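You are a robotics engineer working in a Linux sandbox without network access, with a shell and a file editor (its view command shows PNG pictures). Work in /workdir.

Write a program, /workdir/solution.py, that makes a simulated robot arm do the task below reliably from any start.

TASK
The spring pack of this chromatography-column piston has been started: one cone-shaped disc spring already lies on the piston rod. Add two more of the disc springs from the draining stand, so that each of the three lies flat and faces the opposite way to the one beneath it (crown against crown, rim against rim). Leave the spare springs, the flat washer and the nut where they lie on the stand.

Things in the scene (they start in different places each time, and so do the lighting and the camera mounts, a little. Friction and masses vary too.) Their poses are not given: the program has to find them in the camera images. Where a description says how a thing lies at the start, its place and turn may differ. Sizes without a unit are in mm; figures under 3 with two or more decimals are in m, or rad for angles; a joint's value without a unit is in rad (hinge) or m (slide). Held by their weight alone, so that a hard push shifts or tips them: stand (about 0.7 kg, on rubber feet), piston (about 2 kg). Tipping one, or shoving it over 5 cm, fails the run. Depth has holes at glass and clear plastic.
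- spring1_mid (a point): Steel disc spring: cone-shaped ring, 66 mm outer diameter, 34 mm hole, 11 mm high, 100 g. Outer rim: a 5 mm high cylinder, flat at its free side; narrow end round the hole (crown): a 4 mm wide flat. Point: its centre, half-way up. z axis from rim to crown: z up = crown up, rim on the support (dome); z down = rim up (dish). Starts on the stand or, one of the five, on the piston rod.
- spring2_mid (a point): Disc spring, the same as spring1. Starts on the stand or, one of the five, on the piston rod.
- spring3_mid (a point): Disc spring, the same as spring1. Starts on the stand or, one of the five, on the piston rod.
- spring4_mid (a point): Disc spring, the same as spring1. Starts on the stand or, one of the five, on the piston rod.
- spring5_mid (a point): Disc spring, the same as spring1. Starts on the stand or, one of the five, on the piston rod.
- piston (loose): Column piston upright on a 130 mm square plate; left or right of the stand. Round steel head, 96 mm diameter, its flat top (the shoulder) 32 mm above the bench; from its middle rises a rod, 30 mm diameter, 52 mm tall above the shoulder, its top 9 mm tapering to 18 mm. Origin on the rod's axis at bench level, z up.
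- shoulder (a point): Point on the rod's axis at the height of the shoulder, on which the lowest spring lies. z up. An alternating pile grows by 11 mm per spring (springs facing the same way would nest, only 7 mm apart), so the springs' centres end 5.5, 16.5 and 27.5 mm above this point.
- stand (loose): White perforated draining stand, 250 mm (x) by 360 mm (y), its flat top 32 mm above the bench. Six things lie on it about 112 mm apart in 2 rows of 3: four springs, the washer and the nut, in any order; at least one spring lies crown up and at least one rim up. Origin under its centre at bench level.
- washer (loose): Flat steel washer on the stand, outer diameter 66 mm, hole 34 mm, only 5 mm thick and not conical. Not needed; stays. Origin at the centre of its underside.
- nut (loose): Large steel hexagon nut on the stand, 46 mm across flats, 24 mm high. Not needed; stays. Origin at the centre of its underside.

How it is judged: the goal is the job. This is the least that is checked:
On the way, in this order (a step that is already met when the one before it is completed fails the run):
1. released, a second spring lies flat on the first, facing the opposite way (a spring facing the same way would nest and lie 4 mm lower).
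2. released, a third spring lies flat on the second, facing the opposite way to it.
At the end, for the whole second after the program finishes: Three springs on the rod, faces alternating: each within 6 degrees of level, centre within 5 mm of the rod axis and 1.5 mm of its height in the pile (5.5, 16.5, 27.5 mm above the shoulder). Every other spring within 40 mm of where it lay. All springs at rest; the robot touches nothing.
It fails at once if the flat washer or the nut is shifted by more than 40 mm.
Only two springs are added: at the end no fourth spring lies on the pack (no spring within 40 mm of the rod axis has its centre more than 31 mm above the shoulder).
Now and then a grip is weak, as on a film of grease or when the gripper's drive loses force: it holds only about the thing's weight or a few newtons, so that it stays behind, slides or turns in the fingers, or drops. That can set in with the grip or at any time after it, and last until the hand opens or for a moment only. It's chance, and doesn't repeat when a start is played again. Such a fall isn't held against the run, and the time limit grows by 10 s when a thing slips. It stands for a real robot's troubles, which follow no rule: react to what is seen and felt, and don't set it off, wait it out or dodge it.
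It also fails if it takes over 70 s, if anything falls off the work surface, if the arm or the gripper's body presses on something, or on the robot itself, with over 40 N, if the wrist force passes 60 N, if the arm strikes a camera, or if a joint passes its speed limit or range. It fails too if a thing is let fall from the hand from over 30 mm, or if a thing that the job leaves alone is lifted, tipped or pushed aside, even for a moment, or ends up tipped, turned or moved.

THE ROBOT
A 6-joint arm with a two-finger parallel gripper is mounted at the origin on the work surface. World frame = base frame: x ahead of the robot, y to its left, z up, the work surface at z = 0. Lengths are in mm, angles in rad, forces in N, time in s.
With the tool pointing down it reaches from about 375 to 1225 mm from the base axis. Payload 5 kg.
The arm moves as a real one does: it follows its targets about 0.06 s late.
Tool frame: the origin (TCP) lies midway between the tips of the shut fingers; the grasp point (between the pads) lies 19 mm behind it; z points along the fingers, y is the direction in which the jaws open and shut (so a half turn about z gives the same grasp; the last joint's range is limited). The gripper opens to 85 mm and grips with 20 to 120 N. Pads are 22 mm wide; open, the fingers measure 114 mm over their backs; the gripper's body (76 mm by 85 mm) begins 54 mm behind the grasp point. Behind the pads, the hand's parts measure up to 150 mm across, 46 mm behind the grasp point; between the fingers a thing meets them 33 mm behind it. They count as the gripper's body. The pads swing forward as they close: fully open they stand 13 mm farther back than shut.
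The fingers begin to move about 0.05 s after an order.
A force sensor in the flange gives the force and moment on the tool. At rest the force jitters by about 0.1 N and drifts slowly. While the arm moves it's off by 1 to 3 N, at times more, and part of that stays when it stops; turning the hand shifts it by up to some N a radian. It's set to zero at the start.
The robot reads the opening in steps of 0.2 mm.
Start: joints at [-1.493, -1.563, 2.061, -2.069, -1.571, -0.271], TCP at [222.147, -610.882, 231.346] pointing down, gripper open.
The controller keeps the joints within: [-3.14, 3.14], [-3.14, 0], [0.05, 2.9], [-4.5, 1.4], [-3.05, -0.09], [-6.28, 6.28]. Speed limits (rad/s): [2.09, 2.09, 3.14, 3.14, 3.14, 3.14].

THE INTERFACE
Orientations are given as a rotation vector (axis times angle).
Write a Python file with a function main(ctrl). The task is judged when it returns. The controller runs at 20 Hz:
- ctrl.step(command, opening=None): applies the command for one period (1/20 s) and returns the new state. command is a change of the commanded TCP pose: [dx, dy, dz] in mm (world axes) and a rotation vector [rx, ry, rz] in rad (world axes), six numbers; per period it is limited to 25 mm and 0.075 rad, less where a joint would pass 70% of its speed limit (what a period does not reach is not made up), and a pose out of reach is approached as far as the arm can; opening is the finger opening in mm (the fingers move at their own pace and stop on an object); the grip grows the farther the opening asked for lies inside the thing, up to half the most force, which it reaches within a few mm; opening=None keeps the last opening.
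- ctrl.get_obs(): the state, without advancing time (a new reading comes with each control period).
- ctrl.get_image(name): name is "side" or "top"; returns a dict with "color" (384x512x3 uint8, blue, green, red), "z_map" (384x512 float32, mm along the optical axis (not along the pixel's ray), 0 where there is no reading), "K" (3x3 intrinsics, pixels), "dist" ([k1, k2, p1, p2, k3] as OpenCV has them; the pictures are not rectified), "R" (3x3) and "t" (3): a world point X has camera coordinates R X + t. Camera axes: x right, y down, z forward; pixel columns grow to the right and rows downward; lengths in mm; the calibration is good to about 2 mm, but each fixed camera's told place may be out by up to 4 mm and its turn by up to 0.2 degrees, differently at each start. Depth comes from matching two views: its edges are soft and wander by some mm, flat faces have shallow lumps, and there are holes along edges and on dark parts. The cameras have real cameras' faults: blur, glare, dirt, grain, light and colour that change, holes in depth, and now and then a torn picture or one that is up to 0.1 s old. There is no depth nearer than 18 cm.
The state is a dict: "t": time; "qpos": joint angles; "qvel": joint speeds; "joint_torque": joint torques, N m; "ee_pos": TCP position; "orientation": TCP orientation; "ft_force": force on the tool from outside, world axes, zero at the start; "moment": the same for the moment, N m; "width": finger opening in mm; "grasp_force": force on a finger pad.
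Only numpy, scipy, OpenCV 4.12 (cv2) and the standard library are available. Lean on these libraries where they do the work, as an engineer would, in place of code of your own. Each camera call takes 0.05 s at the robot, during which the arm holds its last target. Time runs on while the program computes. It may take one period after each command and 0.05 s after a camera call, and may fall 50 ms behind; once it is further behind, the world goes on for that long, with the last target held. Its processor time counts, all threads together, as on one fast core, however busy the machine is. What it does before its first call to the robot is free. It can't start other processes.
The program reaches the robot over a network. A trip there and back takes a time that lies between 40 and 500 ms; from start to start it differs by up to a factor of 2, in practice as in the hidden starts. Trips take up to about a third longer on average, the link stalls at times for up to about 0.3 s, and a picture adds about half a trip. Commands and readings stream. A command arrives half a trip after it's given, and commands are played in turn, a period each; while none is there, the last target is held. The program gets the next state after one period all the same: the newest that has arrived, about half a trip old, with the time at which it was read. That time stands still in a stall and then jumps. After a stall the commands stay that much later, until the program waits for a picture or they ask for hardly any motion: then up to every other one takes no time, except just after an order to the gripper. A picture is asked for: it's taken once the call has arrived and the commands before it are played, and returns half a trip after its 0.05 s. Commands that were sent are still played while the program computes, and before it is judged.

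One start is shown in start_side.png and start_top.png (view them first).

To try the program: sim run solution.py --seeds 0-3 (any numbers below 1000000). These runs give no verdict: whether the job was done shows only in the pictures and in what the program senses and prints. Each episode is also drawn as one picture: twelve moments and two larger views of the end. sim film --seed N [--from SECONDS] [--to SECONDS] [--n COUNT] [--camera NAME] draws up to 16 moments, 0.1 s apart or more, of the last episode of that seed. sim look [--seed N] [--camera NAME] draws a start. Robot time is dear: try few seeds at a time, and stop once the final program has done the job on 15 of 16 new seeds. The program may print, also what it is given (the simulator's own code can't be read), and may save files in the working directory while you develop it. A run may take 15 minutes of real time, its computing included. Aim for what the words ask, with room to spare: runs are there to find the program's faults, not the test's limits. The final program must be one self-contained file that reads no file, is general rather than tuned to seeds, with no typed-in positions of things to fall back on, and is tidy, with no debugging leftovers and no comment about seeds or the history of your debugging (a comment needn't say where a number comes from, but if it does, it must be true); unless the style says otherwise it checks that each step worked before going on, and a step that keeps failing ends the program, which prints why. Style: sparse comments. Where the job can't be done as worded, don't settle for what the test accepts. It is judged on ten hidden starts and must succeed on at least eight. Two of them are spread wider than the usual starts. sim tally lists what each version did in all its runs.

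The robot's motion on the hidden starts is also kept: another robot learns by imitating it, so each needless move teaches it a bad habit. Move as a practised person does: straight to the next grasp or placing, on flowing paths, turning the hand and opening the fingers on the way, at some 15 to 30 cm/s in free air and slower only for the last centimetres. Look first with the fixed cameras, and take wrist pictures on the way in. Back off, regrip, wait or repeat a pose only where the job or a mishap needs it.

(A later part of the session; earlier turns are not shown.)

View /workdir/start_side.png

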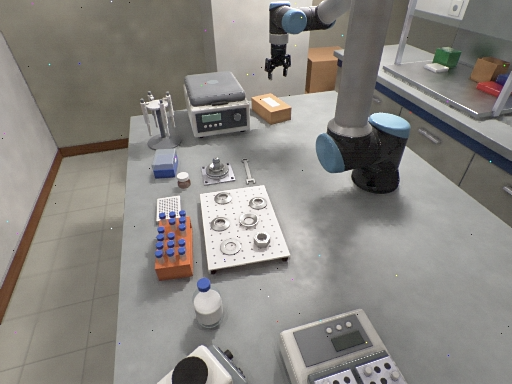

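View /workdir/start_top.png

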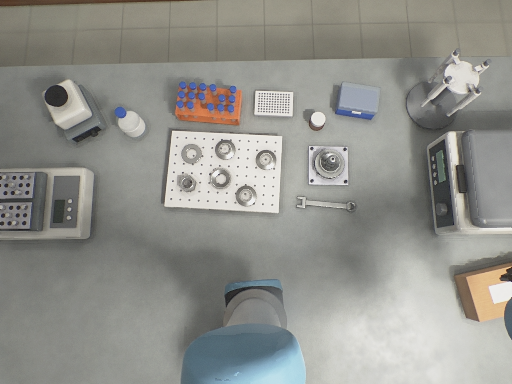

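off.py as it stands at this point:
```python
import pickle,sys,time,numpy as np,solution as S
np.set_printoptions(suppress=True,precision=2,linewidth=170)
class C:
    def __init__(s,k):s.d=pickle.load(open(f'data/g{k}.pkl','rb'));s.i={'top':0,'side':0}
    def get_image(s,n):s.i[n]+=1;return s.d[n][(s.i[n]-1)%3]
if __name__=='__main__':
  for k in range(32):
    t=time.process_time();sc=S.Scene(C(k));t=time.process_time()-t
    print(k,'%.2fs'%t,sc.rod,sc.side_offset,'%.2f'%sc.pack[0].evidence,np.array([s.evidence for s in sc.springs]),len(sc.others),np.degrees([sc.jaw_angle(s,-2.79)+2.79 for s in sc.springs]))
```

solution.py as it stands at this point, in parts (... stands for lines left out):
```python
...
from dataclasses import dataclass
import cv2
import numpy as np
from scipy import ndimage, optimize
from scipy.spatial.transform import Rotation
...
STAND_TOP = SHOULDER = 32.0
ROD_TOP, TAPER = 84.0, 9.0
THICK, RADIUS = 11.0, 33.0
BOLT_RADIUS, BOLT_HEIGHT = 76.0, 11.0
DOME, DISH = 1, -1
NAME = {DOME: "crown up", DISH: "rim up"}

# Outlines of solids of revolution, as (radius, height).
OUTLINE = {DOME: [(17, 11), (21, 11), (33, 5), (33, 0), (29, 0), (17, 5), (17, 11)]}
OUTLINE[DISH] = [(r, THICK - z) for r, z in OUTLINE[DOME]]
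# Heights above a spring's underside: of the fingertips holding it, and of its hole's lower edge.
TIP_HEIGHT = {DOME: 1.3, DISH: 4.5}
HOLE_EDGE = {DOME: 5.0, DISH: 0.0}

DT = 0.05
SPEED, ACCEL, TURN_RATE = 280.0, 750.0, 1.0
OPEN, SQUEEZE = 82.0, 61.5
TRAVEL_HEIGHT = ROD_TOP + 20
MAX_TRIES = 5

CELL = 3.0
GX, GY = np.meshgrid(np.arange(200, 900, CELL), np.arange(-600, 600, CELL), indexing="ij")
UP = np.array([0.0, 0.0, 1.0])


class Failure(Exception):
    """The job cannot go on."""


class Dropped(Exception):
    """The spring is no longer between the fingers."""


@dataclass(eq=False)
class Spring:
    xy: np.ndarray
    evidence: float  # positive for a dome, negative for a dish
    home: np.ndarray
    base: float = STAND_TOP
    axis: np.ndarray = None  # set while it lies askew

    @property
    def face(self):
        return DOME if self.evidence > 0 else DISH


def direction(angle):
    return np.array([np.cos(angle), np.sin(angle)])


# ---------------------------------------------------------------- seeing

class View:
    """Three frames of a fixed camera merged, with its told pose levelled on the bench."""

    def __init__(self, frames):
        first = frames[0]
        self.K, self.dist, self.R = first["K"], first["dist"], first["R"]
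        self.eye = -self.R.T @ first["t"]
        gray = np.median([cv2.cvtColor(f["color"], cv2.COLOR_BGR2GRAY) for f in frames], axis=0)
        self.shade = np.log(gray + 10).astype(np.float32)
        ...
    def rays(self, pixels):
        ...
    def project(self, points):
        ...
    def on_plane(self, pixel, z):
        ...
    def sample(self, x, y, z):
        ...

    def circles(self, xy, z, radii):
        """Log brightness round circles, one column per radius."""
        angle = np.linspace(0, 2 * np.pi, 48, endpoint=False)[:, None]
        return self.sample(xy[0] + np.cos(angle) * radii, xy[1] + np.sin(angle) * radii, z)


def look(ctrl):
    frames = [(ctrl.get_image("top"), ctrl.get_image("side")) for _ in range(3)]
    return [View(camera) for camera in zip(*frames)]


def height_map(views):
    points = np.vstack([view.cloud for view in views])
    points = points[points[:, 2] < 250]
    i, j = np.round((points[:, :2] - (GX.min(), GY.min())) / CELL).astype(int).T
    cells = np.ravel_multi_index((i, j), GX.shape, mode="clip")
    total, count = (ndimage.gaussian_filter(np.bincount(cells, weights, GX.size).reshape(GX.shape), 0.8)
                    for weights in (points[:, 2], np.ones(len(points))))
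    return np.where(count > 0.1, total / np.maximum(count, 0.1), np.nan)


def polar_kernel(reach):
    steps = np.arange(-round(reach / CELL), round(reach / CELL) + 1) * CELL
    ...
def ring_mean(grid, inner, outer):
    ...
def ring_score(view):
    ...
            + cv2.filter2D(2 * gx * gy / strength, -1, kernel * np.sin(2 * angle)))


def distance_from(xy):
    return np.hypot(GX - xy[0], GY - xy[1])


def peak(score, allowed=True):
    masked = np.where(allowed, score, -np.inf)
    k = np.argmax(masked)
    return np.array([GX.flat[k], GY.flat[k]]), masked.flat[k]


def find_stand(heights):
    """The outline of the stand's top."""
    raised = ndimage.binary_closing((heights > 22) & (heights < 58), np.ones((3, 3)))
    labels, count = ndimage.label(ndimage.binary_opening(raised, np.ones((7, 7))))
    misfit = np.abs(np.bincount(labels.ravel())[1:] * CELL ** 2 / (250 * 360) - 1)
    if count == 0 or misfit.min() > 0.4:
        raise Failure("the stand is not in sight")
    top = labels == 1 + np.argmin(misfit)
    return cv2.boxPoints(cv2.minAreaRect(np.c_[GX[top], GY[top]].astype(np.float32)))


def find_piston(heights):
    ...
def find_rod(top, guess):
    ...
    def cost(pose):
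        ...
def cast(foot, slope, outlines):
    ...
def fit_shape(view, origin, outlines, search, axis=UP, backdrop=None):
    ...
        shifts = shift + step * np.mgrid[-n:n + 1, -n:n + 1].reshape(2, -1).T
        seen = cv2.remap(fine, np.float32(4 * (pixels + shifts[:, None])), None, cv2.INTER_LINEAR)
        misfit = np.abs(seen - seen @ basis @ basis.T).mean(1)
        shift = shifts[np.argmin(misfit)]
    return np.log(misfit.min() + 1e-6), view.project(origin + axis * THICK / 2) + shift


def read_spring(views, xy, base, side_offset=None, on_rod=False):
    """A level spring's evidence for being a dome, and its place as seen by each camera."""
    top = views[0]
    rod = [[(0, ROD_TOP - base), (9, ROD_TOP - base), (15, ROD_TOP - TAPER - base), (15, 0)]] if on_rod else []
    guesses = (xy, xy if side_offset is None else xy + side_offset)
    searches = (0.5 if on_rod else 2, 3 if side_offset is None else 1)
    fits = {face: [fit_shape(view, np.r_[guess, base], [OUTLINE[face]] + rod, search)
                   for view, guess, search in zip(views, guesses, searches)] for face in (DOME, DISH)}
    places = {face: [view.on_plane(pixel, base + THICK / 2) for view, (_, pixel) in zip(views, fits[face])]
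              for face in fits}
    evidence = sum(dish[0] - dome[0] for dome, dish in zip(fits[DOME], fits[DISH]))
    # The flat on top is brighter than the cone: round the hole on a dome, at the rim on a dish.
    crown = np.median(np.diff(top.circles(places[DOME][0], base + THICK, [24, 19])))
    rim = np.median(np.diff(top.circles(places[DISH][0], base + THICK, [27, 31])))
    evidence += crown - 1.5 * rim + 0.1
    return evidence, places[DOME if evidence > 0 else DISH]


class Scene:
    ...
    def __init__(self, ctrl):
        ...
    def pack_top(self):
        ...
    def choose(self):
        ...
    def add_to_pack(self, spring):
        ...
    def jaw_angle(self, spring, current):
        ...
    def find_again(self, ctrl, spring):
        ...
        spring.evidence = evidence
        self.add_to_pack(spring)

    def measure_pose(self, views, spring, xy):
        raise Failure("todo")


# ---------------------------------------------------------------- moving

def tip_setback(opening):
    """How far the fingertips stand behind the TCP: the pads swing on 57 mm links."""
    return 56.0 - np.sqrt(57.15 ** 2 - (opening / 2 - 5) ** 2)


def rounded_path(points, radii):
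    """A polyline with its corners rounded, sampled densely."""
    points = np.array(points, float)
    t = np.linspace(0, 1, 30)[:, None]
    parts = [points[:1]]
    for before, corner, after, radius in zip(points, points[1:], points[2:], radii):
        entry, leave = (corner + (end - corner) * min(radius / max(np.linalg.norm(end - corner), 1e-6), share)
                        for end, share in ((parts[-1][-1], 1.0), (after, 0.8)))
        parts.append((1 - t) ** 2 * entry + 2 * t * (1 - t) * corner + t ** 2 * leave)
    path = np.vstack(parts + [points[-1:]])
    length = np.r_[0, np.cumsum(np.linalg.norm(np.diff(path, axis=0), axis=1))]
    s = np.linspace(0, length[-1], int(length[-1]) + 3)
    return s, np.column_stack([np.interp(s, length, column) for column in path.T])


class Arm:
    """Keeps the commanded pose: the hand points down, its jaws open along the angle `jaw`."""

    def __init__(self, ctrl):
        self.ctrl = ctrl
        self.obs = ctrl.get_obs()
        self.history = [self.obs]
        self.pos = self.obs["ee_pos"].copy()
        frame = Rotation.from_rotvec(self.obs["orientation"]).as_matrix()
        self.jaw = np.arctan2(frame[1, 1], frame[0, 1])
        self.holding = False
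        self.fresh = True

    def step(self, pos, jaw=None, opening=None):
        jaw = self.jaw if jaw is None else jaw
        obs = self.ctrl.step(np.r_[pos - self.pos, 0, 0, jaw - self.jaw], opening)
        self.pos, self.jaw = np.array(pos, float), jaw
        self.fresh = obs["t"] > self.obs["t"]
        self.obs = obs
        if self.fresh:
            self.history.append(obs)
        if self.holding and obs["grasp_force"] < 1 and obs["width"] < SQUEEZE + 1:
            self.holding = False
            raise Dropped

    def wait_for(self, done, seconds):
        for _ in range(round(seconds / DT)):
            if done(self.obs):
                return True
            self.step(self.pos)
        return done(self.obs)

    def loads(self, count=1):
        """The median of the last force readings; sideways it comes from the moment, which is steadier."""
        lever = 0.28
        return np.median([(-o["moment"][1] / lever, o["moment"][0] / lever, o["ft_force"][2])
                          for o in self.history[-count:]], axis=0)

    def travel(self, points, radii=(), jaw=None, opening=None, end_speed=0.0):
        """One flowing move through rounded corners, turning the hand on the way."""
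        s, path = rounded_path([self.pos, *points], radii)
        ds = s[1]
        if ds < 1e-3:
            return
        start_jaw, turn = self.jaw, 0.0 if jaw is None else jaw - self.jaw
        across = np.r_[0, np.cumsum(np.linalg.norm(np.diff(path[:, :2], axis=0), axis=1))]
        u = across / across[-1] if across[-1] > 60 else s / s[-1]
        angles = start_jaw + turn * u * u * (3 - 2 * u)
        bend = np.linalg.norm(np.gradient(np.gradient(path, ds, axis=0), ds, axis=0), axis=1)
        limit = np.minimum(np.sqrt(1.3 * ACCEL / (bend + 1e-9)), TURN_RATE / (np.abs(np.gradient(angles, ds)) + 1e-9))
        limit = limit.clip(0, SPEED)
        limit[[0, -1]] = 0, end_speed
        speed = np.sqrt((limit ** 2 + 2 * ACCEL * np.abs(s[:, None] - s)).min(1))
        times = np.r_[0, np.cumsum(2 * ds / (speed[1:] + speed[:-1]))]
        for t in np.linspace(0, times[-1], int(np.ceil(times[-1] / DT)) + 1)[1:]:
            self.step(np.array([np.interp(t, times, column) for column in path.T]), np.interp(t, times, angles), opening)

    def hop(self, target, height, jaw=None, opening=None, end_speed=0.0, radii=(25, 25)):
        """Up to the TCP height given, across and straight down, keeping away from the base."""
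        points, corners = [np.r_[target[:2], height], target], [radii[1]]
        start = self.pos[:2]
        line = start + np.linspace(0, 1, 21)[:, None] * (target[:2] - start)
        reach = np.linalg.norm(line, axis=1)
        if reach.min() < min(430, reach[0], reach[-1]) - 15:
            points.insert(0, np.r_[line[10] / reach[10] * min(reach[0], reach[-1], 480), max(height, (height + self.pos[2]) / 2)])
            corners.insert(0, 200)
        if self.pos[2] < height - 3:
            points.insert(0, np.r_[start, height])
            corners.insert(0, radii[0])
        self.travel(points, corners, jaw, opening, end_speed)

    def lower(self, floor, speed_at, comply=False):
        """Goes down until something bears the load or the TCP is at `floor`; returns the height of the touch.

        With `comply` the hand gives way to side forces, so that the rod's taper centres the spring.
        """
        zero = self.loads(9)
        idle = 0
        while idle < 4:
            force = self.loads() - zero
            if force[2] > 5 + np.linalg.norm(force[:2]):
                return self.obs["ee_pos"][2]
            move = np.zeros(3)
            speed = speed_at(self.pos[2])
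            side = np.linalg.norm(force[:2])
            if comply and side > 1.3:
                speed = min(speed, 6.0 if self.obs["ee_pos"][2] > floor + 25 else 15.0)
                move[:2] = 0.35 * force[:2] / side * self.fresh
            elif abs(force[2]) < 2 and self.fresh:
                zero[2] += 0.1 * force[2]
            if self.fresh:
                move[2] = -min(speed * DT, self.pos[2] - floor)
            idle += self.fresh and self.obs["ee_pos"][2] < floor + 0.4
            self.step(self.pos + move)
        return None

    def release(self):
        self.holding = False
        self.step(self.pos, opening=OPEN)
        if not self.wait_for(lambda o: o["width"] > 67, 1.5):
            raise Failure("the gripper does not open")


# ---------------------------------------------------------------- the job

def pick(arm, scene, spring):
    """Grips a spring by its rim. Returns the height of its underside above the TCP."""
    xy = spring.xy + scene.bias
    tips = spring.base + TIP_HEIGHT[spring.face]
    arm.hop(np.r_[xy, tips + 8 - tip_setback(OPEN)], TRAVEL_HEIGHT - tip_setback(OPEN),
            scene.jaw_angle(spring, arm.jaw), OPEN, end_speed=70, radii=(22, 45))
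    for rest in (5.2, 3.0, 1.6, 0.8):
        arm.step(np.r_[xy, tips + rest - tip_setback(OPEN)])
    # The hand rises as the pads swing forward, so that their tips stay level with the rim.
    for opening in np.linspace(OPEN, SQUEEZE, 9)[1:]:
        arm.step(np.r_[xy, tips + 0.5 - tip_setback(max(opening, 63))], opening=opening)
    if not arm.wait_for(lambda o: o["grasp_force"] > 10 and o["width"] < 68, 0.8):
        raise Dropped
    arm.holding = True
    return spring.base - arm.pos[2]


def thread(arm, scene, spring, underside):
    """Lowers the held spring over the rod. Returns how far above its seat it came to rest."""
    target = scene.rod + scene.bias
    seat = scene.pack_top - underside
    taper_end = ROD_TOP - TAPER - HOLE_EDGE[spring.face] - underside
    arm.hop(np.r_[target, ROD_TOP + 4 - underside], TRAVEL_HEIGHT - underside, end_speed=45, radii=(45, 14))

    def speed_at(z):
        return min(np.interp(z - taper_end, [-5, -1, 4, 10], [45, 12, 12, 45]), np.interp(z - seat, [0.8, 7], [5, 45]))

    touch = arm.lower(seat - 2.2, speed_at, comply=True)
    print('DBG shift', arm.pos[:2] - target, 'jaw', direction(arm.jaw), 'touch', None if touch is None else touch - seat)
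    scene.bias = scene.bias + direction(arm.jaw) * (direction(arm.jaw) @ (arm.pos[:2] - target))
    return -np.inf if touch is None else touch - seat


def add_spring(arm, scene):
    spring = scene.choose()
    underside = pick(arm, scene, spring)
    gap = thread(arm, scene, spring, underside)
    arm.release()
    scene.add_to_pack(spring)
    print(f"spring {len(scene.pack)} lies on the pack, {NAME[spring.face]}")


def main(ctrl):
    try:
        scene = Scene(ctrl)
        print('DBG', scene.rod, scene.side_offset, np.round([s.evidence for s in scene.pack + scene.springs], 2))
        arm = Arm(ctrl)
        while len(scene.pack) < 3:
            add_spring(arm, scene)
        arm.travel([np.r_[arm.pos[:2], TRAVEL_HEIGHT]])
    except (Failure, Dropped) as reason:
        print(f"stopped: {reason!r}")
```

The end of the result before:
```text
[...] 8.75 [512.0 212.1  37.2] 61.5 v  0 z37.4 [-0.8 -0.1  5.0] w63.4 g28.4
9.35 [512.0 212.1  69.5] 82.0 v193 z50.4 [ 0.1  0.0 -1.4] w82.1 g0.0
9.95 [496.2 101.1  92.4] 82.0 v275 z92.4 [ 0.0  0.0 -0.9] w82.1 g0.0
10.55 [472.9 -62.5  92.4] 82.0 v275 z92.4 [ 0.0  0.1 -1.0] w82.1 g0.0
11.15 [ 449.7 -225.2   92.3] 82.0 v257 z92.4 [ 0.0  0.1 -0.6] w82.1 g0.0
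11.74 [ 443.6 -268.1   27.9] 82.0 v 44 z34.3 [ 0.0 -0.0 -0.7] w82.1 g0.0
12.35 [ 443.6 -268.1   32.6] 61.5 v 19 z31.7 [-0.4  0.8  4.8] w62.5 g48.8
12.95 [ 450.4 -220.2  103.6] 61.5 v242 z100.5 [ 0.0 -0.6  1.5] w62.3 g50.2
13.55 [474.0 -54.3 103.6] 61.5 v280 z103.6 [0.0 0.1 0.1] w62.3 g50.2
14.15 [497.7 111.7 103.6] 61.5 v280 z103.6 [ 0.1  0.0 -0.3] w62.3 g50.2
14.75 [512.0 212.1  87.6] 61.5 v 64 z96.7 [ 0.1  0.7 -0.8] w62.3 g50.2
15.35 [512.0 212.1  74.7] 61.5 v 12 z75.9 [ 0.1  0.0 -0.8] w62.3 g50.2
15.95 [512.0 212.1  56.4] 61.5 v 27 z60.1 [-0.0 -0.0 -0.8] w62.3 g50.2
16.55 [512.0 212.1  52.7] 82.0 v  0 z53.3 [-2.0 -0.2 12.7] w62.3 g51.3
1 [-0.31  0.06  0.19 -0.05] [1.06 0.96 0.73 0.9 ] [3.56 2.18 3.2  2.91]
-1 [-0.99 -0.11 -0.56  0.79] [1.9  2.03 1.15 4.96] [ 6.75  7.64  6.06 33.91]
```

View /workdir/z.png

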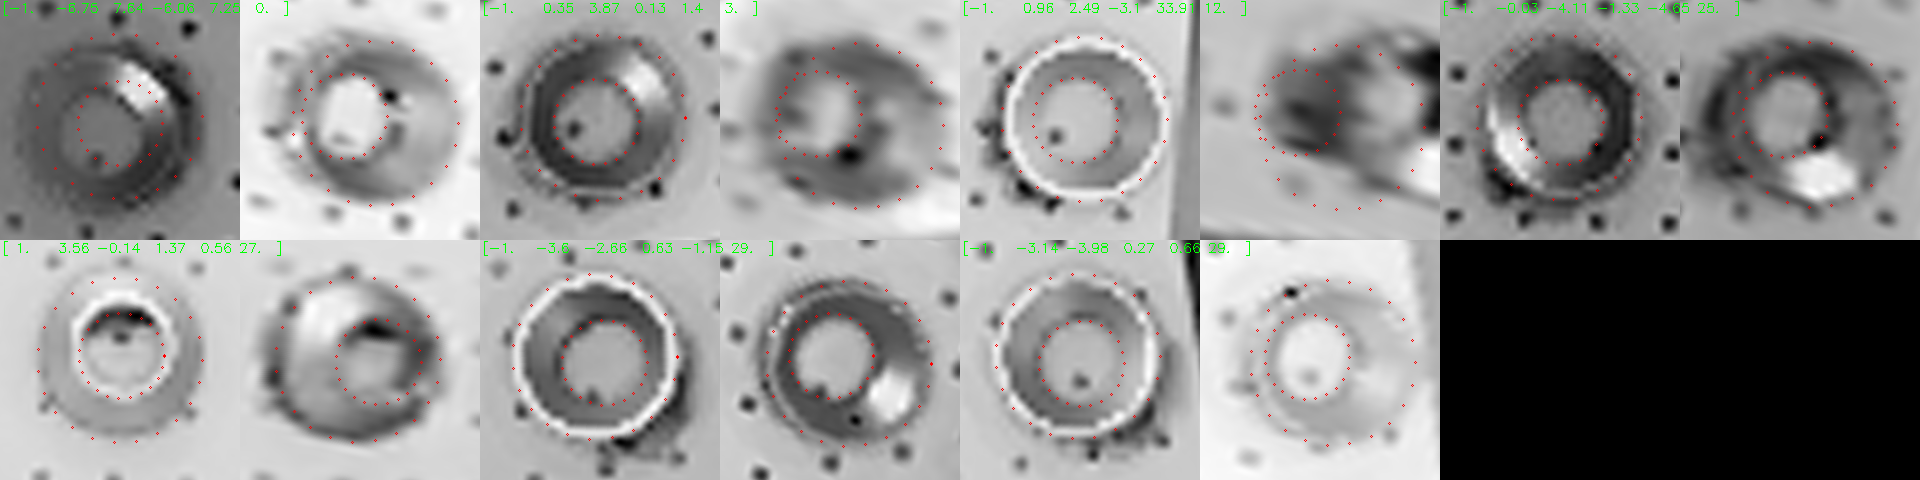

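```bash
cd /workdir; python3 - <<'E'
s=open('solution.py').read()
def rep(a,b):
    global s
    assert s.count(a)==1,a
    s=s.replace(a,b)
def between(a,b,new):
    global s
    i=s.index(a);j=s.index(b,i) if b else len(s)
    s=s[:i]+new+s[j:]
rep('TIP_HEIGHT = {DOME: 1.3, DISH: 4.5}','TIP_HEIGHT = {DOME: 1.3, DISH: 5.0}')
rep('OPEN, SQUEEZE = 82.0, 61.5','OPEN, SQUEEZE = 82.0, 63.0')
rep('MAX_TRIES = 5\n','MAX_TRIES = 6\n')
between('class Dropped','def direction','''class Dropped(Exception):
    """The spring is not between the fingers."""


class Bumped(Exception):
    """The hand met something in free air."""


@dataclass(eq=False)
class Spring:
    xy: np.ndarray
    evidence: float  # positive for a dome, negative for a dish
    home: np.ndarray
    base: float = STAND_TOP  # height of its underside's middle
    axis: np.ndarray = None  # set while it lies askew

    @property
    def face(self):
        return DOME if self.evidence > 0 else DISH

    @property
    def astray(self):
        return self.axis is not None or self.base != STAND_TOP or np.linalg.norm(self.xy - self.home) > 20


''')
rep('''def look(ctrl):
    frames = [(ctrl.get_image("top"), ctrl.get_image("side")) for _ in range(3)]
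    return [View(camera) for camera in zip(*frames)]
''','''def look(ctrl):
    frames = [(ctrl.get_image("top"), ctrl.get_image("side")) for _ in range(3)]
    return [View(camera) for camera in zip(*frames)]


def cell_of(xy):
    return np.moveaxis((xy - np.array([GX.min(), GY.min()])) / CELL, -1, 0)


def grid_at(grid, xy):
    return ndimage.map_coordinates(grid, cell_of(np.atleast_2d(xy)), order=0, mode="nearest")
''')
rep('''    i, j = np.round((points[:, :2] - (GX.min(), GY.min())) / CELL).astype(int).T
    cells = np.ravel_multi_index((i, j), GX.shape, mode="clip")
''','''    cells = np.ravel_multi_index(np.round(cell_of(points[:, :2])).astype(int), GX.shape, mode="clip")
''')
between('def peak(','def find_stand','''def peak(score, allowed=True):
    """The place of the best allowed cell, refined among its neighbours, and its score."""
    masked = np.where(allowed, score, -np.inf)
    k = np.argmax(masked)
    best = masked.flat[k]
    weights = np.where(distance_from((GX.flat[k], GY.flat[k])) < 5, score - 0.6 * best, 0).clip(0) if best > 0 else None
    return np.array([np.average(GX, weights=weights), np.average(GY, weights=weights)]), best


''')
rep('''"""The outline of the stand's top."""''','''"""The cells that the stand covers."""''')
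rep('''    return cv2.boxPoints(cv2.minAreaRect(np.c_[GX[top], GY[top]].astype(np.float32)))
''','''    corners = cv2.boxPoints(cv2.minAreaRect(np.argwhere(top)[:, ::-1].astype(np.float32)))
    return cv2.fillConvexPoly(np.zeros(GX.shape, np.uint8), np.int32(corners.round()), 1) > 0
''')
between('def read_spring','# ---------------------------------------------------------------- moving','''def read_spring(views, xy, base, side_search=1.0, on_rod=False):
    """A level spring's evidence for being a dome, and its place as seen by each camera."""
    top = views[0]
    rod = [[(0, ROD_TOP - base), (9, ROD_TOP - base), (15, ROD_TOP - TAPER - base), (15, 0)]] if on_rod else []
    searches = (0.5 if on_rod else 1.5, side_search)
    fits = {face: [fit_shape(view, np.r_[xy, base], [OUTLINE[face]] + rod, search)
                   for view, search in zip(views, searches)] for face in (DOME, DISH)}
    places = {face: [view.on_plane(pixel, base + THICK / 2) for view, (_, pixel) in zip(views, fits[face])]
              for face in fits}
    evidence = sum(dish[0] - dome[0] for dome, dish in zip(fits[DOME], fits[DISH]))
    # The flat on top is brighter than the cone: round the hole on a dome, at the rim on a dish.
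    crown = np.median(np.diff(top.circles(places[DOME][0], base + THICK, [24, 19])))
    rim = np.median(np.diff(top.circles(places[DISH][0], base + THICK, [27, 31])))
    evidence += crown - 1.5 * rim + 0.05
    return evidence, places[DOME if evidence > 0 else DISH]


def locate_spring(views, xy, base):
    """A level spring's evidence and place; the median rejects one fit that went astray."""
    evidence, places = read_spring(views, xy, base)
    return evidence, np.median([xy, *places], axis=0)


def triangulate(views, pixels):
    rays = [view.rays(pixel)[0] for view, pixel in zip(views, pixels)]
    along = np.linalg.lstsq(np.c_[rays[0], -rays[1]], views[1].eye - views[0].eye, rcond=None)[0]
    return views[0].eye + along[0] * rays[0]


def fit_pose(views, backdrops, middle):
    """A spring lying any way near `middle`: its face, middle and upward axis."""
    def fit(face, tilt, middle, searches):
        axis = Rotation.from_rotvec([*tilt, 0]).apply(UP)
        fits = [fit_shape(view, middle - axis * THICK / 2, [OUTLINE[face]], search, axis, backdrop)
                for view, backdrop, search in zip(views, backdrops, searches)]
        return sum(misfit for misfit, _ in fits), face, tilt, triangulate(views, [pixel for _, pixel in fits]), axis

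    tilts = [np.zeros(2)] + [size * direction(angle) for size, count in ((0.3, 6), (0.6, 8), (0.9, 10))
                             for angle in np.arange(count) * 2 * np.pi / count]
    results = []
    for face in (DOME, DISH):
        best = min((fit(face, tilt, middle, (2, 3)) for tilt in tilts), key=lambda result: result[0])
        for size in (0.15, 0.07):
            steps = size * np.array([(0, 0), (1, 0), (-1, 0), (0, 1), (0, -1)])
            best = min((fit(face, best[2] + step, best[3], (1, 1)) for step in steps), key=lambda result: result[0])
        results.append(best)
    print('DBG pose', [(round(float(r[0]), 2), r[1], r[2].round(2), r[3].round(1)) for r in results])
    _, face, _, middle, axis = min(results, key=lambda result: result[0])
    return face, middle, axis


class Scene:
    """Where things are, in the top camera's measure; `bias` turns that into the robot's."""

    def __init__(self, ctrl):
        self.ctrl = ctrl
        self.first = views = top, side = look(ctrl)
        heights = height_map(views)
        self.stand = find_stand(heights)

        free = ndimage.binary_erosion(self.stand, iterations=5)
        self.nut, _ = peak(ring_mean(np.nan_to_num(heights - STAND_TOP, nan=5).clip(-5, 30), 10, 24), free)
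        free &= distance_from(self.nut) > 55
        self.first_rings = ring_score(top)
        rings = []
        for _ in range(5):
            xy, score = peak(self.first_rings, free)
            free &= distance_from(xy) > 62
            if score > 0.28:
                rings.append(xy)
        if len(rings) < 3:
            raise Failure("too few springs are in sight on the stand")
        # A cone's shade changes round the ring; the flat washer's does not.
        shading = [top.circles(xy, STAND_TOP + 5, [23, 25, 27]).mean(1).std() for xy in rings]
        self.washers = [rings.pop(np.argmin(shading))] if len(rings) == 5 or min(shading) < 0.08 else []
        print('DBG shading', np.sort(shading).round(2)[:3])

        self.side_offset = np.median([np.subtract(*read_spring(views, xy, STAND_TOP, 3)[1]) for xy in rings], axis=0)
        side.eye[:2] += self.side_offset
        self.bias = -0.3 * self.side_offset
        self.springs = [Spring(xy, evidence, xy) for evidence, xy in (locate_spring(views, xy, STAND_TOP) for xy in rings)]

        self.rod = find_rod(top, find_piston(heights))
        self.pack = [Spring(self.rod, read_spring(views, self.rod, SHOULDER, on_rod=True)[0], self.rod, SHOULDER)]

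        known = ndimage.binary_dilation(self.stand, iterations=4) | (distance_from(self.rod) < 60)
        self.clutter = np.where(known | ~(ndimage.median_filter(np.nan_to_num(heights), 3) > 4), 0, np.nan_to_num(heights) + 3)

    @property
    def pack_top(self):
        return SHOULDER + THICK * len(self.pack)

    def add_to_pack(self, spring):
        self.springs.remove(spring)
        self.pack.append(spring)

    def fits_next(self, spring):
        return spring.axis is None and spring.face != self.pack[-1].face

    def choose(self):
        """The spring to handle next: one that went astray, or else the nearest that fits."""
        fitting = [s for s in self.springs if self.fits_next(s)]
        for spring in self.springs:
            fits_later = spring.axis is None and len(self.pack) == 1 and spring not in fitting
            if spring.astray and not fits_later:
                return spring
        if not fitting:
            raise Failure(f"no spring lies {NAME[-self.pack[-1].face]}")
        return min(fitting, key=lambda s: (abs(s.evidence) < 0.15, np.linalg.norm(s.xy - self.rod)))

    def relief(self, without):
        """The height of everything but one spring."""
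        relief = np.maximum(self.clutter, self.stand * STAND_TOP)
        discs = [(self.rod, 66, 12), (self.rod, 48, SHOULDER), (self.rod, 15, ROD_TOP), (self.nut, 27, STAND_TOP + 24)]
        discs += [(xy, RADIUS, STAND_TOP + 5) for xy in self.washers]
        discs += [(s.xy, RADIUS, s.base + THICK) for s in self.springs if s is not without]
        for xy, radius, height in discs:
            relief = np.maximum(relief, (distance_from(xy) <= radius) * height)
        return relief

    def plan_grip(self, spring, current):
        """The jaws' angle, turned as little as the surroundings allow, and the fingertips' height."""
        angles = current + np.radians(np.arange(-90, 90, 3))
        along, across = np.mgrid[-75:76:6, -36:37:6].reshape(2, -1)
        # How far the hand's underside lies above the fingertips: fingers, knuckles, body.
        hand = np.select([(np.abs(along) > 30) & (np.abs(along) < 60) & (np.abs(across) < 15),
                          np.abs(across) < 20, np.abs(along) < 48], [0, 38, 58], np.inf)
        jaw = direction(angles).T[:, None]
        spots = along[:, None] * jaw + across[:, None] * jaw[..., ::-1] * (-1, 1)
        relief = self.relief(spring)

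        def lowest(xy, margin):
            return (grid_at(ndimage.maximum_filter(relief, 2 * margin + 1), xy + spots) - hand).max(1) + 1.2

        tips = spring.base + TIP_HEIGHT[spring.face]
        wanted = tips if spring.axis is None else tips - 5
        cost = 10 * np.abs(angles - current) + 5 * (lowest(self.rod, 2) - self.pack_top - 2).clip(0)
        for margin, weight in ((0, 20), (1, 3), (2, 2), (3, 1)):
            cost += weight * (lowest(spring.xy, margin) - wanted).clip(0, 10)
        if spring.axis is not None:
            cost += 600 * np.abs(spring.axis[:2] @ direction(angles))
        best = np.argmin(cost)
        clear = lowest(spring.xy, 0 if spring.axis is None else 1)[best]
        if clear > tips + 2.5:
            raise Failure("there is no room for the fingers beside a spring")
        return angles[best], max(wanted, clear)

    def find_again(self, spring):
        """Looks for a spring that left the hand: a ring where there was none, or a new top of the pack."""
        views = top, side = look(self.ctrl)
        side.eye[:2] += self.side_offset
        self.rod = find_rod(top, self.rod)
        rings = ring_score(top)
        arm = top.cloud[top.cloud[:, 2] > 130]
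        arm = (top.eye + (arm - top.eye) * (top.eye[2] - STAND_TOP) / (top.eye[2] - arm[:, 2:]))[:, :2]
        hidden = np.zeros(GX.shape, bool)
        hidden.flat[np.ravel_multi_index(np.round(cell_of(arm)).astype(int), GX.shape, mode="clip")] = True
        allowed = ~ndimage.binary_dilation(hidden, iterations=6) & (distance_from(self.rod) > 20)

        for other in self.springs:
            xy, score = peak(rings, allowed & (distance_from(other.xy) < 15))
            if other is not spring and not other.astray and score > 0.3:
                other.xy = locate_spring(views, xy, STAND_TOP)[1]
        for xy in self.washers + [s.xy for s in self.springs if s is not spring]:
            allowed &= distance_from(xy) > 12
        before = ndimage.maximum_filter(self.first_rings, 3).clip(0) * (distance_from(spring.home) > 20)
        xy, score = peak(rings - before, allowed)
        print('DBG fresh', xy, score)
        if score > 0.2:
            self.measure_pose(views, spring, xy)
            return True
        evidence, _ = read_spring(views, self.rod, self.pack_top, on_rod=True)
        print('DBG pack', evidence)
        if evidence * self.pack[-1].face > 0:
            return False
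        spring.evidence = evidence
        self.add_to_pack(spring)
        return True

    def measure_pose(self, views, spring, xy):
        top = views[0]
        pixel = top.project(np.r_[xy, STAND_TOP + 7])
        heights = np.nan_to_num(height_map(views))
        z = STAND_TOP
        for _ in range(2):
            z = np.mean(heights[np.abs(distance_from(top.on_plane(pixel, z)) - 22) < 7])
        face, middle, axis = fit_pose(views, self.first, np.r_[top.on_plane(pixel, z), z])
        support = STAND_TOP * grid_at(self.stand.astype(float), middle[:2])[0]
        if axis[2] > np.cos(0.2) and abs(middle[2] - THICK / 2 - support) < 2.5:
            spring.axis, spring.base = None, support
            spring.evidence, spring.xy = locate_spring(views, top.on_plane(top.project(middle), support + THICK / 2), support)
        else:
            spring.axis, spring.base, spring.evidence = axis, middle[2] - THICK / 2, 0.1 * face
            spring.xy = (middle - 3 * face * axis)[:2]
        print('DBG found', spring)


''')
between('class Arm:',None,'''class Arm:
    """Keeps the commanded pose: the hand points down, its jaws open along the angle `jaw`."""

    def __init__(self, ctrl):
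        self.ctrl = ctrl
        self.obs = ctrl.get_obs()
        self.history = [self.obs]
        self.start = self.pos = self.obs["ee_pos"].copy()
        self.velocity = np.zeros(3)
        frame = Rotation.from_rotvec(self.obs["orientation"]).as_matrix()
        self.jaw = np.arctan2(frame[1, 1], frame[0, 1])
        self.holding = False
        self.fresh = True

    def step(self, pos, jaw=None, opening=None):
        jaw = self.jaw if jaw is None else jaw
        obs = self.ctrl.step(np.r_[pos - self.pos, 0, 0, jaw - self.jaw], opening)
        self.velocity, self.pos, self.jaw = pos - self.pos, np.array(pos, float), jaw
        self.fresh, self.obs = obs["t"] > self.obs["t"], obs
        if self.fresh:
            self.history.append(obs)
        if self.holding and obs["grasp_force"] < 1 and obs["width"] < SQUEEZE + 0.8:
            self.holding = False
            raise Dropped

    def wait_for(self, done, seconds):
        for _ in range(round(seconds / DT)):
            if done(self.obs):
                return True
            self.step(self.pos)
        return done(self.obs)

    def loads(self, count=1):
        return np.median([load(obs) for obs in self.history[-count:]], axis=0)

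    def travel(self, points, radii=(), jaw=None, opening=None, end_speed=0.0):
        """One flowing move through rounded corners, turning the hand on the way."""
        s, path = rounded_path([self.pos, *points], radii)
        ds = s[1]
        if ds < 1e-3:
            return
        turn = 0.0 if jaw is None else jaw - self.jaw
        across = np.r_[0, np.cumsum(np.linalg.norm(np.diff(path[:, :2], axis=0), axis=1))]
        u = across / across[-1] if across[-1] > 10 else s / s[-1]
        angles = self.jaw + turn * u * u * (3 - 2 * u)
        bend = np.linalg.norm(np.gradient(np.gradient(path, ds, axis=0), ds, axis=0), axis=1)
        limit = np.minimum(np.sqrt(1.3 * ACCEL / (bend + 1e-9)), TURN_RATE / (np.abs(np.gradient(angles, ds)) + 1e-9))
        limit = limit.clip(0, SPEED)
        limit[[0, -1]] = 0, end_speed
        speed = np.sqrt((limit ** 2 + 2 * ACCEL * np.abs(s[:, None] - s)).min(1))
        times = np.r_[0, np.cumsum(2 * ds / (speed[1:] + speed[:-1]))]
        for t in np.linspace(0, times[-1], int(np.ceil(times[-1] / DT)) + 1)[1:]:
            self.step(np.array([np.interp(t, times, column) for column in path.T]), np.interp(t, times, angles), opening)
            if t > 0.5 and np.linalg.norm(self.loads() - self.loads(15)) > 15:
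                raise Bumped

    def hop(self, target, height, jaw=None, opening=None, end_speed=0.0, radii=(22, 22)):
        """Up to the TCP height given, across and straight down, keeping away from the base."""
        start = self.pos[:2]
        if np.linalg.norm(target[:2] - start) < 4 and (jaw is None or abs(jaw - self.jaw) < 0.1):
            self.travel([target], (), jaw, opening, end_speed)
            return
        points, corners = [target], []
        if target[2] < height:
            points.insert(0, np.r_[target[:2], height])
            corners.insert(0, radii[1])
        line = start + np.linspace(0, 1, 21)[:, None] * (target[:2] - start)
        reach = np.linalg.norm(line, axis=1)
        if reach.min() < min(430, reach[0], reach[-1]) - 15:
            z = (max(height, self.pos[2]) + points[0][2]) / 2
            points.insert(0, np.r_[line[10] / reach[10] * min(max(reach[0], reach[-1]), 490), z])
            corners.insert(0, 200)
        if self.pos[2] < height - 3:
            points.insert(0, np.r_[start, height])
            corners.insert(0, radii[0])
        self.travel(points, corners, jaw, opening, end_speed)

    def brake(self, opening=None):
        for _ in range(4):
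            if np.linalg.norm(self.velocity) > 3:
                self.step(self.pos + 0.6 * np.r_[self.velocity[:2], max(self.velocity[2], 0)], opening=opening)

    def back_off(self):
        """Returns at once to above where the arm was last known to be."""
        target = self.obs["ee_pos"] + 6 * UP
        for _ in range(3):
            self.step(self.pos + np.clip(target - self.pos, -12, 12))

    def lower(self, floor, seat, speed_at):
        """Lowers a spring until it is borne or blocked, giving way to side forces.

        Returns the TCP's height at the touch, or -inf if there was none above `floor`.
        """
        zero = self.loads(9)
        blocked = arrived = 0
        while arrived < 3:
            force = self.loads() - zero
            side, z = np.linalg.norm(force[:2]), self.obs["ee_pos"][2]
            # Even the weakest grip is felt to give up the spring's weight.
            borne = z < seat + 0.8 and self.loads(3)[2] - zero[2] > 1.4 + 0.3 * side
            pressed = force[2] > 4 + side
            blocked = blocked + self.fresh if pressed else 0
            if borne or blocked > 5 or (pressed and z < seat + SEAT_ZONE):
                return z
            move = np.zeros(3)
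            if self.fresh:
                speed = speed_at(self.pos[2])
                if side > 1.3 and z > seat + 1:
                    move[:2] = 0.4 * force[:2] / side
                    speed = min(speed, 8)
                elif abs(force[2]) < 2 and z > seat + 0.8:
                    zero[2] += 0.2 * force[2]
                move[2] = 0.1 * min(force[2] - 8, 10) if pressed and force[2] > 8 else -min(speed * DT, self.pos[2] - floor) * (not pressed)
                arrived += z < floor + 0.4
            self.step(self.pos + move)
        return -np.inf

    def release(self):
        self.holding = False
        self.step(self.pos, opening=OPEN)
        if not self.wait_for(lambda obs: obs["width"] > 67, 2):
            raise Failure("the gripper does not open")


# ---------------------------------------------------------------- the job

def pick(arm, scene, spring):
    """Grips a spring by its rim. Returns the height of its underside above the TCP."""
    xy = spring.xy + scene.bias
    jaw, tips = scene.plan_grip(spring, arm.jaw)
    low = tips - tip_setback(OPEN)
    arm.hop(np.r_[xy, low + 8], TRAVEL_HEIGHT - tip_setback(OPEN), jaw, OPEN, end_speed=70, radii=(22, 45))
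    for rest in (5.2, 3.0, 1.6, 0.8):
        arm.step(np.r_[xy, low + rest])
    mark = len(arm.history)
    # The hand rises as the pads swing forward, so that their tips stay level with the rim.
    for opening in np.linspace(OPEN, SQUEEZE, 9)[1:]:
        arm.step(np.r_[xy, tips + 0.3 - tip_setback(opening)], opening=opening)
    if not arm.wait_for(lambda obs: obs["grasp_force"] > 8 and obs["width"] < 68, 0.8):
        raise Dropped
    arm.holding = True
    if spring.axis is None:
        off = off_centre(arm.history[mark:], direction(jaw))
        print('DBG off %.1f' % off, 'bias', scene.bias @ direction(jaw), 'side', -scene.side_offset @ direction(jaw))
        scene.bias = scene.bias + 0.7 * off * direction(jaw)
    return spring.base - arm.pos[2]


def off_centre(closing, jaw):
    """How far along the jaws the spring lay off the hand's middle, from when one pad began to push it."""
    zero = np.median([load(obs)[:2] for obs in closing if obs["width"] > 78] or [load(closing[0])[:2]], axis=0)
    for before, obs in zip(closing, closing[1:]):
        push = (load(obs)[:2] - zero) @ jaw
        if 66.5 < obs["width"] < 79 and abs(push) > 0.35 and obs["grasp_force"] > 0.1:
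            return np.sign(push) * ((before["width"] + obs["width"]) / 4 - RADIUS)
    return 0.0


def thread(arm, scene, spring, underside):
    """Lowers the held spring over the rod. Returns how far above its seat it was stopped."""
    target = scene.rod + scene.bias
    seat = scene.pack_top - underside
    taper_end = ROD_TOP - TAPER - HOLE_EDGE[spring.face] - underside
    arm.hop(np.r_[target, ROD_TOP + 4 - underside], TRAVEL_HEIGHT - underside, end_speed=45, radii=(45, 14))

    def speed_at(z):
        return min(np.interp(z - taper_end, [-4, 0, 4, 10], [45, 14, 14, 45]),
                   np.interp(z - seat, [0.6, 2, 5, 10], [5, 12, 14, 45]))

    gap = arm.lower(seat - 2.0, seat, speed_at) - seat
    print('DBG shift', (arm.pos[:2] - target).round(1), 'along %.1f' % (direction(arm.jaw) @ (arm.pos[:2] - target)), 'gap %.1f' % gap)
    scene.bias = scene.bias + direction(arm.jaw) * (direction(arm.jaw) @ (arm.pos[:2] - target))
    return gap


def put_back(arm, scene, spring, underside, sag):
    """Lays the held spring where it first lay; its edge may hang up to `sag` below its underside."""
    level = STAND_TOP - underside
    floor = max(level - 2, STAND_TOP + 0.8 - tip_setback(SQUEEZE))
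    arm.hop(np.r_[spring.home + scene.bias, max(level, floor) + sag + 8], TRAVEL_HEIGHT - underside + sag, end_speed=20)
    arm.lower(floor, floor, lambda z: np.interp(z - floor, [0.5, 4], [5, 16]))
    arm.release()
    spring.xy, spring.base, spring.axis = spring.home, STAND_TOP, None


def look_again(arm, scene, spring):
    """Moves the arm out of the top camera's way, if need be all the way, and finds the spring."""
    bearing = min(np.arctan2(xy[1], xy[0]) for xy in (scene.rod, spring.home, spring.xy))
    for aside in (np.r_[480 * direction(max(bearing - 0.5, -1.2)), 200], arm.start):
        arm.hop(aside, TRAVEL_HEIGHT + 20, opening=OPEN)
        if scene.find_again(spring):
            return
    raise Failure("a spring was lost and is not in sight")


def try_spring(arm, scene, spring):
    """One attempt. Returns False if it leaves the spring's whereabouts in doubt."""
    underside = pick(arm, scene, spring)
    if not scene.fits_next(spring):
        print("a fallen spring goes back on the stand")
        put_back(arm, scene, spring, underside, 2 if spring.axis is None else 3 + RADIUS * np.linalg.norm(spring.axis[:2]))
        return False
    try:
        gap = thread(arm, scene, spring, underside)
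    except Bumped:
        arm.back_off()
        gap = np.inf
    if gap > SEAT_ZONE:
        print("the spring does not go over the rod; laying it back to grip it anew")
        put_back(arm, scene, spring, underside, RADIUS)
        return False
    if gap == -np.inf:
        print("the spring would nest: a face was misread")
        if len(scene.pack) > 1 or abs(spring.evidence) < abs(scene.pack[0].evidence):
            spring.evidence = 3.0 * scene.pack[-1].face
        else:
            scene.pack[0].evidence = 3.0 * spring.face
        put_back(arm, scene, spring, underside, 2)
        return True
    arm.release()
    if gap > 1.5:
        print("the spring came to rest early")
        return False
    scene.add_to_pack(spring)
    return True


def add_spring(arm, scene):
    count = len(scene.pack)
    regripped = False
    for _ in range(MAX_TRIES):
        spring = scene.choose()
        try:
            known = try_spring(arm, scene, spring)
        except Dropped:
            moved = arm.obs["ee_pos"] - np.r_[spring.xy + scene.bias, spring.base]
            stayed = spring.axis is None and np.linalg.norm(moved[:2]) < 8 and moved[2] < 15
            print("the spring stayed behind" if stayed else "the spring fell from the hand")
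            known = regripped = stayed and not regripped
            arm.brake(OPEN)
            arm.release()
        except Bumped:
            print("the hand met something")
            arm.back_off()
            if arm.holding:
                raise Failure("the way is blocked")
            known = False
        if not known:
            look_again(arm, scene, spring)
        if len(scene.pack) > count:
            print(f"spring {len(scene.pack)} lies on the pack, {NAME[scene.pack[-1].face]}")
            return
    raise Failure(f"spring {count + 1} could not be placed in {MAX_TRIES} tries")


def main(ctrl):
    try:
        scene = Scene(ctrl)
        print('DBG', scene.rod.round(1), scene.side_offset.round(1), np.round([s.evidence for s in scene.pack + scene.springs], 2))
        arm = Arm(ctrl)
        while len(scene.pack) < 3:
            add_spring(arm, scene)
        if arm.pos[2] < ROD_TOP:
            arm.travel([np.r_[arm.pos[:2], TRAVEL_HEIGHT]])
    except Failure as reason:
        print(f"stopped: {reason}")
    except Bumped:
        print("stopped: the hand met something while clearing the work")
''')
rep('''def rounded_path''','''def load(obs):
    """The force on the fingers; sideways it is taken from the moment, which reads steadier."""
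    lever = 0.28
    return np.array([-obs["moment"][1] / lever, obs["moment"][0] / lever, obs["ft_force"][2]])


def rounded_path''')
rep('MAX_TRIES = 6\n','SEAT_ZONE = 10.0  # a spring stopped this near its seat is safely on the rod\nMAX_TRIES = 6\n')
open('solution.py','w').write(s)
E
sed -i 's/len(sc.others),np.degrees(\[sc.jaw_angle(s,-2.79)+2.79/len(sc.washers),np.degrees([sc.plan_grip(s,-2.79)[0]+2.79/' off.py;  OMP_NUM_THREADS=1 python3 off.py | paste - -
```

```text
DBG shading [0.03 0.19 0.2 ]	0 0.31s [ 552.27 -172.3 ] [ 1.44 -2.21] -0.38 [ 0.62  0.48  0.19 -0.33] 1 [0. 3. 0. 0.]
DBG shading [0.02 0.26 0.27]	1 0.27s [503.7  244.41] [ 0.7  -5.56] 0.79 [ 1.   -0.99  0.78 -1.67] 1 [0. 0. 0. 0.]
DBG shading [0.06 0.14 0.27]	2 0.28s [ 471.73 -173.39] [-2.16 -0.45] -0.90 [-1.16  0.79  0.79  0.5 ] 1 [0. 0. 0. 0.]
DBG shading [0.05 0.23 0.25]	3 0.26s [510.56 211.56] [-3.3  -0.66] -0.45 [ 0.96  0.67  0.54 -0.96] 1 [0. 0. 0. 0.]
DBG shading [0.08 0.25 0.29]	4 0.30s [ 556.45 -133.39] [-2.61 -4.14] -0.36 [ 0.56  0.47  0.59 -1.39] 1 [ 9.  0.  0. 24.]
DBG shading [0.03 0.26 0.28]	5 0.28s [472.37 158.12] [-2.45  1.24] 0.65 [-0.99 -0.71  0.57  0.6 ] 1 [0. 0. 0. 0.]
DBG shading [0.06 0.16 0.25]	6 0.29s [637.99 281.06] [-6.37 -3.04] 0.51 [ 1.31  0.44 -1.04 -1.47] 1 [0. 0. 0. 0.]
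DBG shading [0.02 0.26 0.29]	7 0.29s [ 576.05 -206.97] [ 0.17 -1.16] 0.50 [ 0.96  0.86 -0.86 -0.85] 1 [ 0. 18.  0. 12.]
DBG shading [0.04 0.12 0.14]	8 0.27s [ 592.42 -219.93] [-5.2   4.51] 0.55 [ 0.64 -1.01  0.78 -0.59] 1 [0. 0. 0. 0.]
DBG shading [0.03 0.27 0.3 ]	9 0.30s [ 610.51 -222.46] [ 1.34 -0.16] -0.50 [ 0.9   0.97  1.25 -0.78] 1 [ 0. 21. 21.  0.]
DBG shading [0.02 0.19 0.21]	10 0.28s [583.46 179.45] [-0.46 -3.49] -0.39 [ 0.73 -1.24  0.87  0.77] 1 [0. 0. 0. 0.]
DBG shading [0.02 0.33 0.34]	11 0.28s [ 522.38 -186.64] [-0.3  -7.35] 0.75 [ 0.49  0.98 -0.47 -1.22] 1 [0. 0. 0. 0.]
DBG shading [0.05 0.18 0.21]	12 0.25s [410.37 118.29] [-4.68  1.14] 0.63 [ 0.79  1.01 -0.94 -0.87] 1 [0. 0. 0. 0.]
DBG shading [0.02 0.18 0.18]	13 0.29s [660.02 216.99] [-3.07  3.07] -0.99 [ 0.78  0.5   0.81 -1.31] 1 [15.  0.  0.  0.]
DBG shading [0.02 0.29 0.3 ]	14 0.29s [504.21  74.84] [-2.11  2.05] -0.68 [ 0.78  0.99  0.7  -0.92] 1 [0. 0. 0. 0.]
DBG shading [0.02 0.26 0.26]	15 0.29s [ 478.95 -254.94] [ 1.84 -5.12] 1.50 [ 1.11  1.19 -0.86 -1.22] 1 [0. 0. 0. 0.]
DBG shading [0.05 0.15 0.17]	16 0.28s [516.02  75.98] [-5.54  5.02] -0.82 [ 1.21  1.21  0.77 -1.23] 1 [0. 0. 0. 0.]
DBG shading [0.03 0.17 0.18]	17 0.29s [465.55 219.37] [-0.61 -3.1 ] -0.48 [ 0.44  1.    0.82 -1.21] 1 [6. 0. 0. 0.]
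DBG shading [0.06 0.31 0.32]	18 0.32s [ 497.48 -168.57] [-1.41  3.34] 0.35 [ 0.62 -0.52  0.34 -0.65] 1 [15.  6.  0. 15.]
DBG shading [0.02 0.21 0.29]	19 0.29s [615.53 269.03] [-1.58  5.83] -1.26 [ 1.28  1.09  0.96 -0.83] 1 [3. 6. 0. 0.]
DBG shading [0.02 0.21 0.26]	20 0.29s [493.48 235.61] [-1.59  0.86] -0.34 [ 0.9  -0.85  0.32  0.44] 1 [0. 0. 0. 0.]
DBG shading [0.07 0.21 0.23]	21 0.29s [585.64 234.34] [-4.27 -3.28] 1.22 [ 0.42 -0.83  0.53 -0.93] 1 [0. 3. 0. 0.]
DBG shading [0.08 0.14 0.21]	22 0.31s [ 607.63 -267.44] [ 2.91 -2.07] 0.28 [ 1.36  1.15 -2.15 -1.88] 1 [0. 0. 0. 0.]
DBG shading [0.03 0.15 0.24]	23 0.31s [ 588.26 -208.82] [-2.27 -1.05] 1.09 [ 0.88 -0.6   1.06 -1.26] 1 [0. 0. 0. 0.]
DBG shading [0.02 0.31 0.31]	24 0.29s [452.45 213.49] [-3.37  4.3 ] 0.87 [ 0.58  0.7  -0.82 -0.71] 1 [0. 0. 0. 0.]
DBG shading [0.01 0.26 0.28]	25 0.30s [ 562.43 -181.56] [0.31 0.04] 0.73 [ 0.72  0.87 -0.92 -0.97] 1 [9. 0. 0. 0.]
DBG shading [0.02 0.19 0.22]	26 0.29s [ 623.68 -241.19] [-5.43 -1.6 ] -0.14 [ 0.84  1.01  0.46 -0.46] 1 [0. 6. 0. 0.]
DBG shading [0.03 0.22 0.25]	27 0.29s [547.74 180.69] [ 2.75 -2.06] 0.61 [ 0.24  0.54 -0.59 -1.18] 1 [0. 0. 0. 0.]
DBG shading [0.03 0.32 0.35]	28 0.30s [ 515.76 -197.83] [-1.75 -1.47] 0.50 [ 0.87  0.95 -1.07 -1.31] 1 [0. 0. 9. 0.]
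DBG shading [0.06 0.22 0.22]	29 0.32s [ 527.03 -132.24] [ 0.33 -1.6 ] 0.22 [ 1.19  1.23 -1.83 -1.04] 1 [0. 0. 0. 0.]
DBG shading [0.03 0.32 0.34]	30 0.31s [ 515.84 -135.59] [-9.1  -0.55] -0.55 [ 1.28  1.12  1.39 -1.19] 1 [0. 0. 0. 0.]
DBG shading [0.04 0.25 0.27]	31 0.29s [645.05 189.95] [4.2  1.03] 0.45 [ 0.69  0.68 -0.86 -0.7 ] 1 [0. 0. 0. 0.]
```

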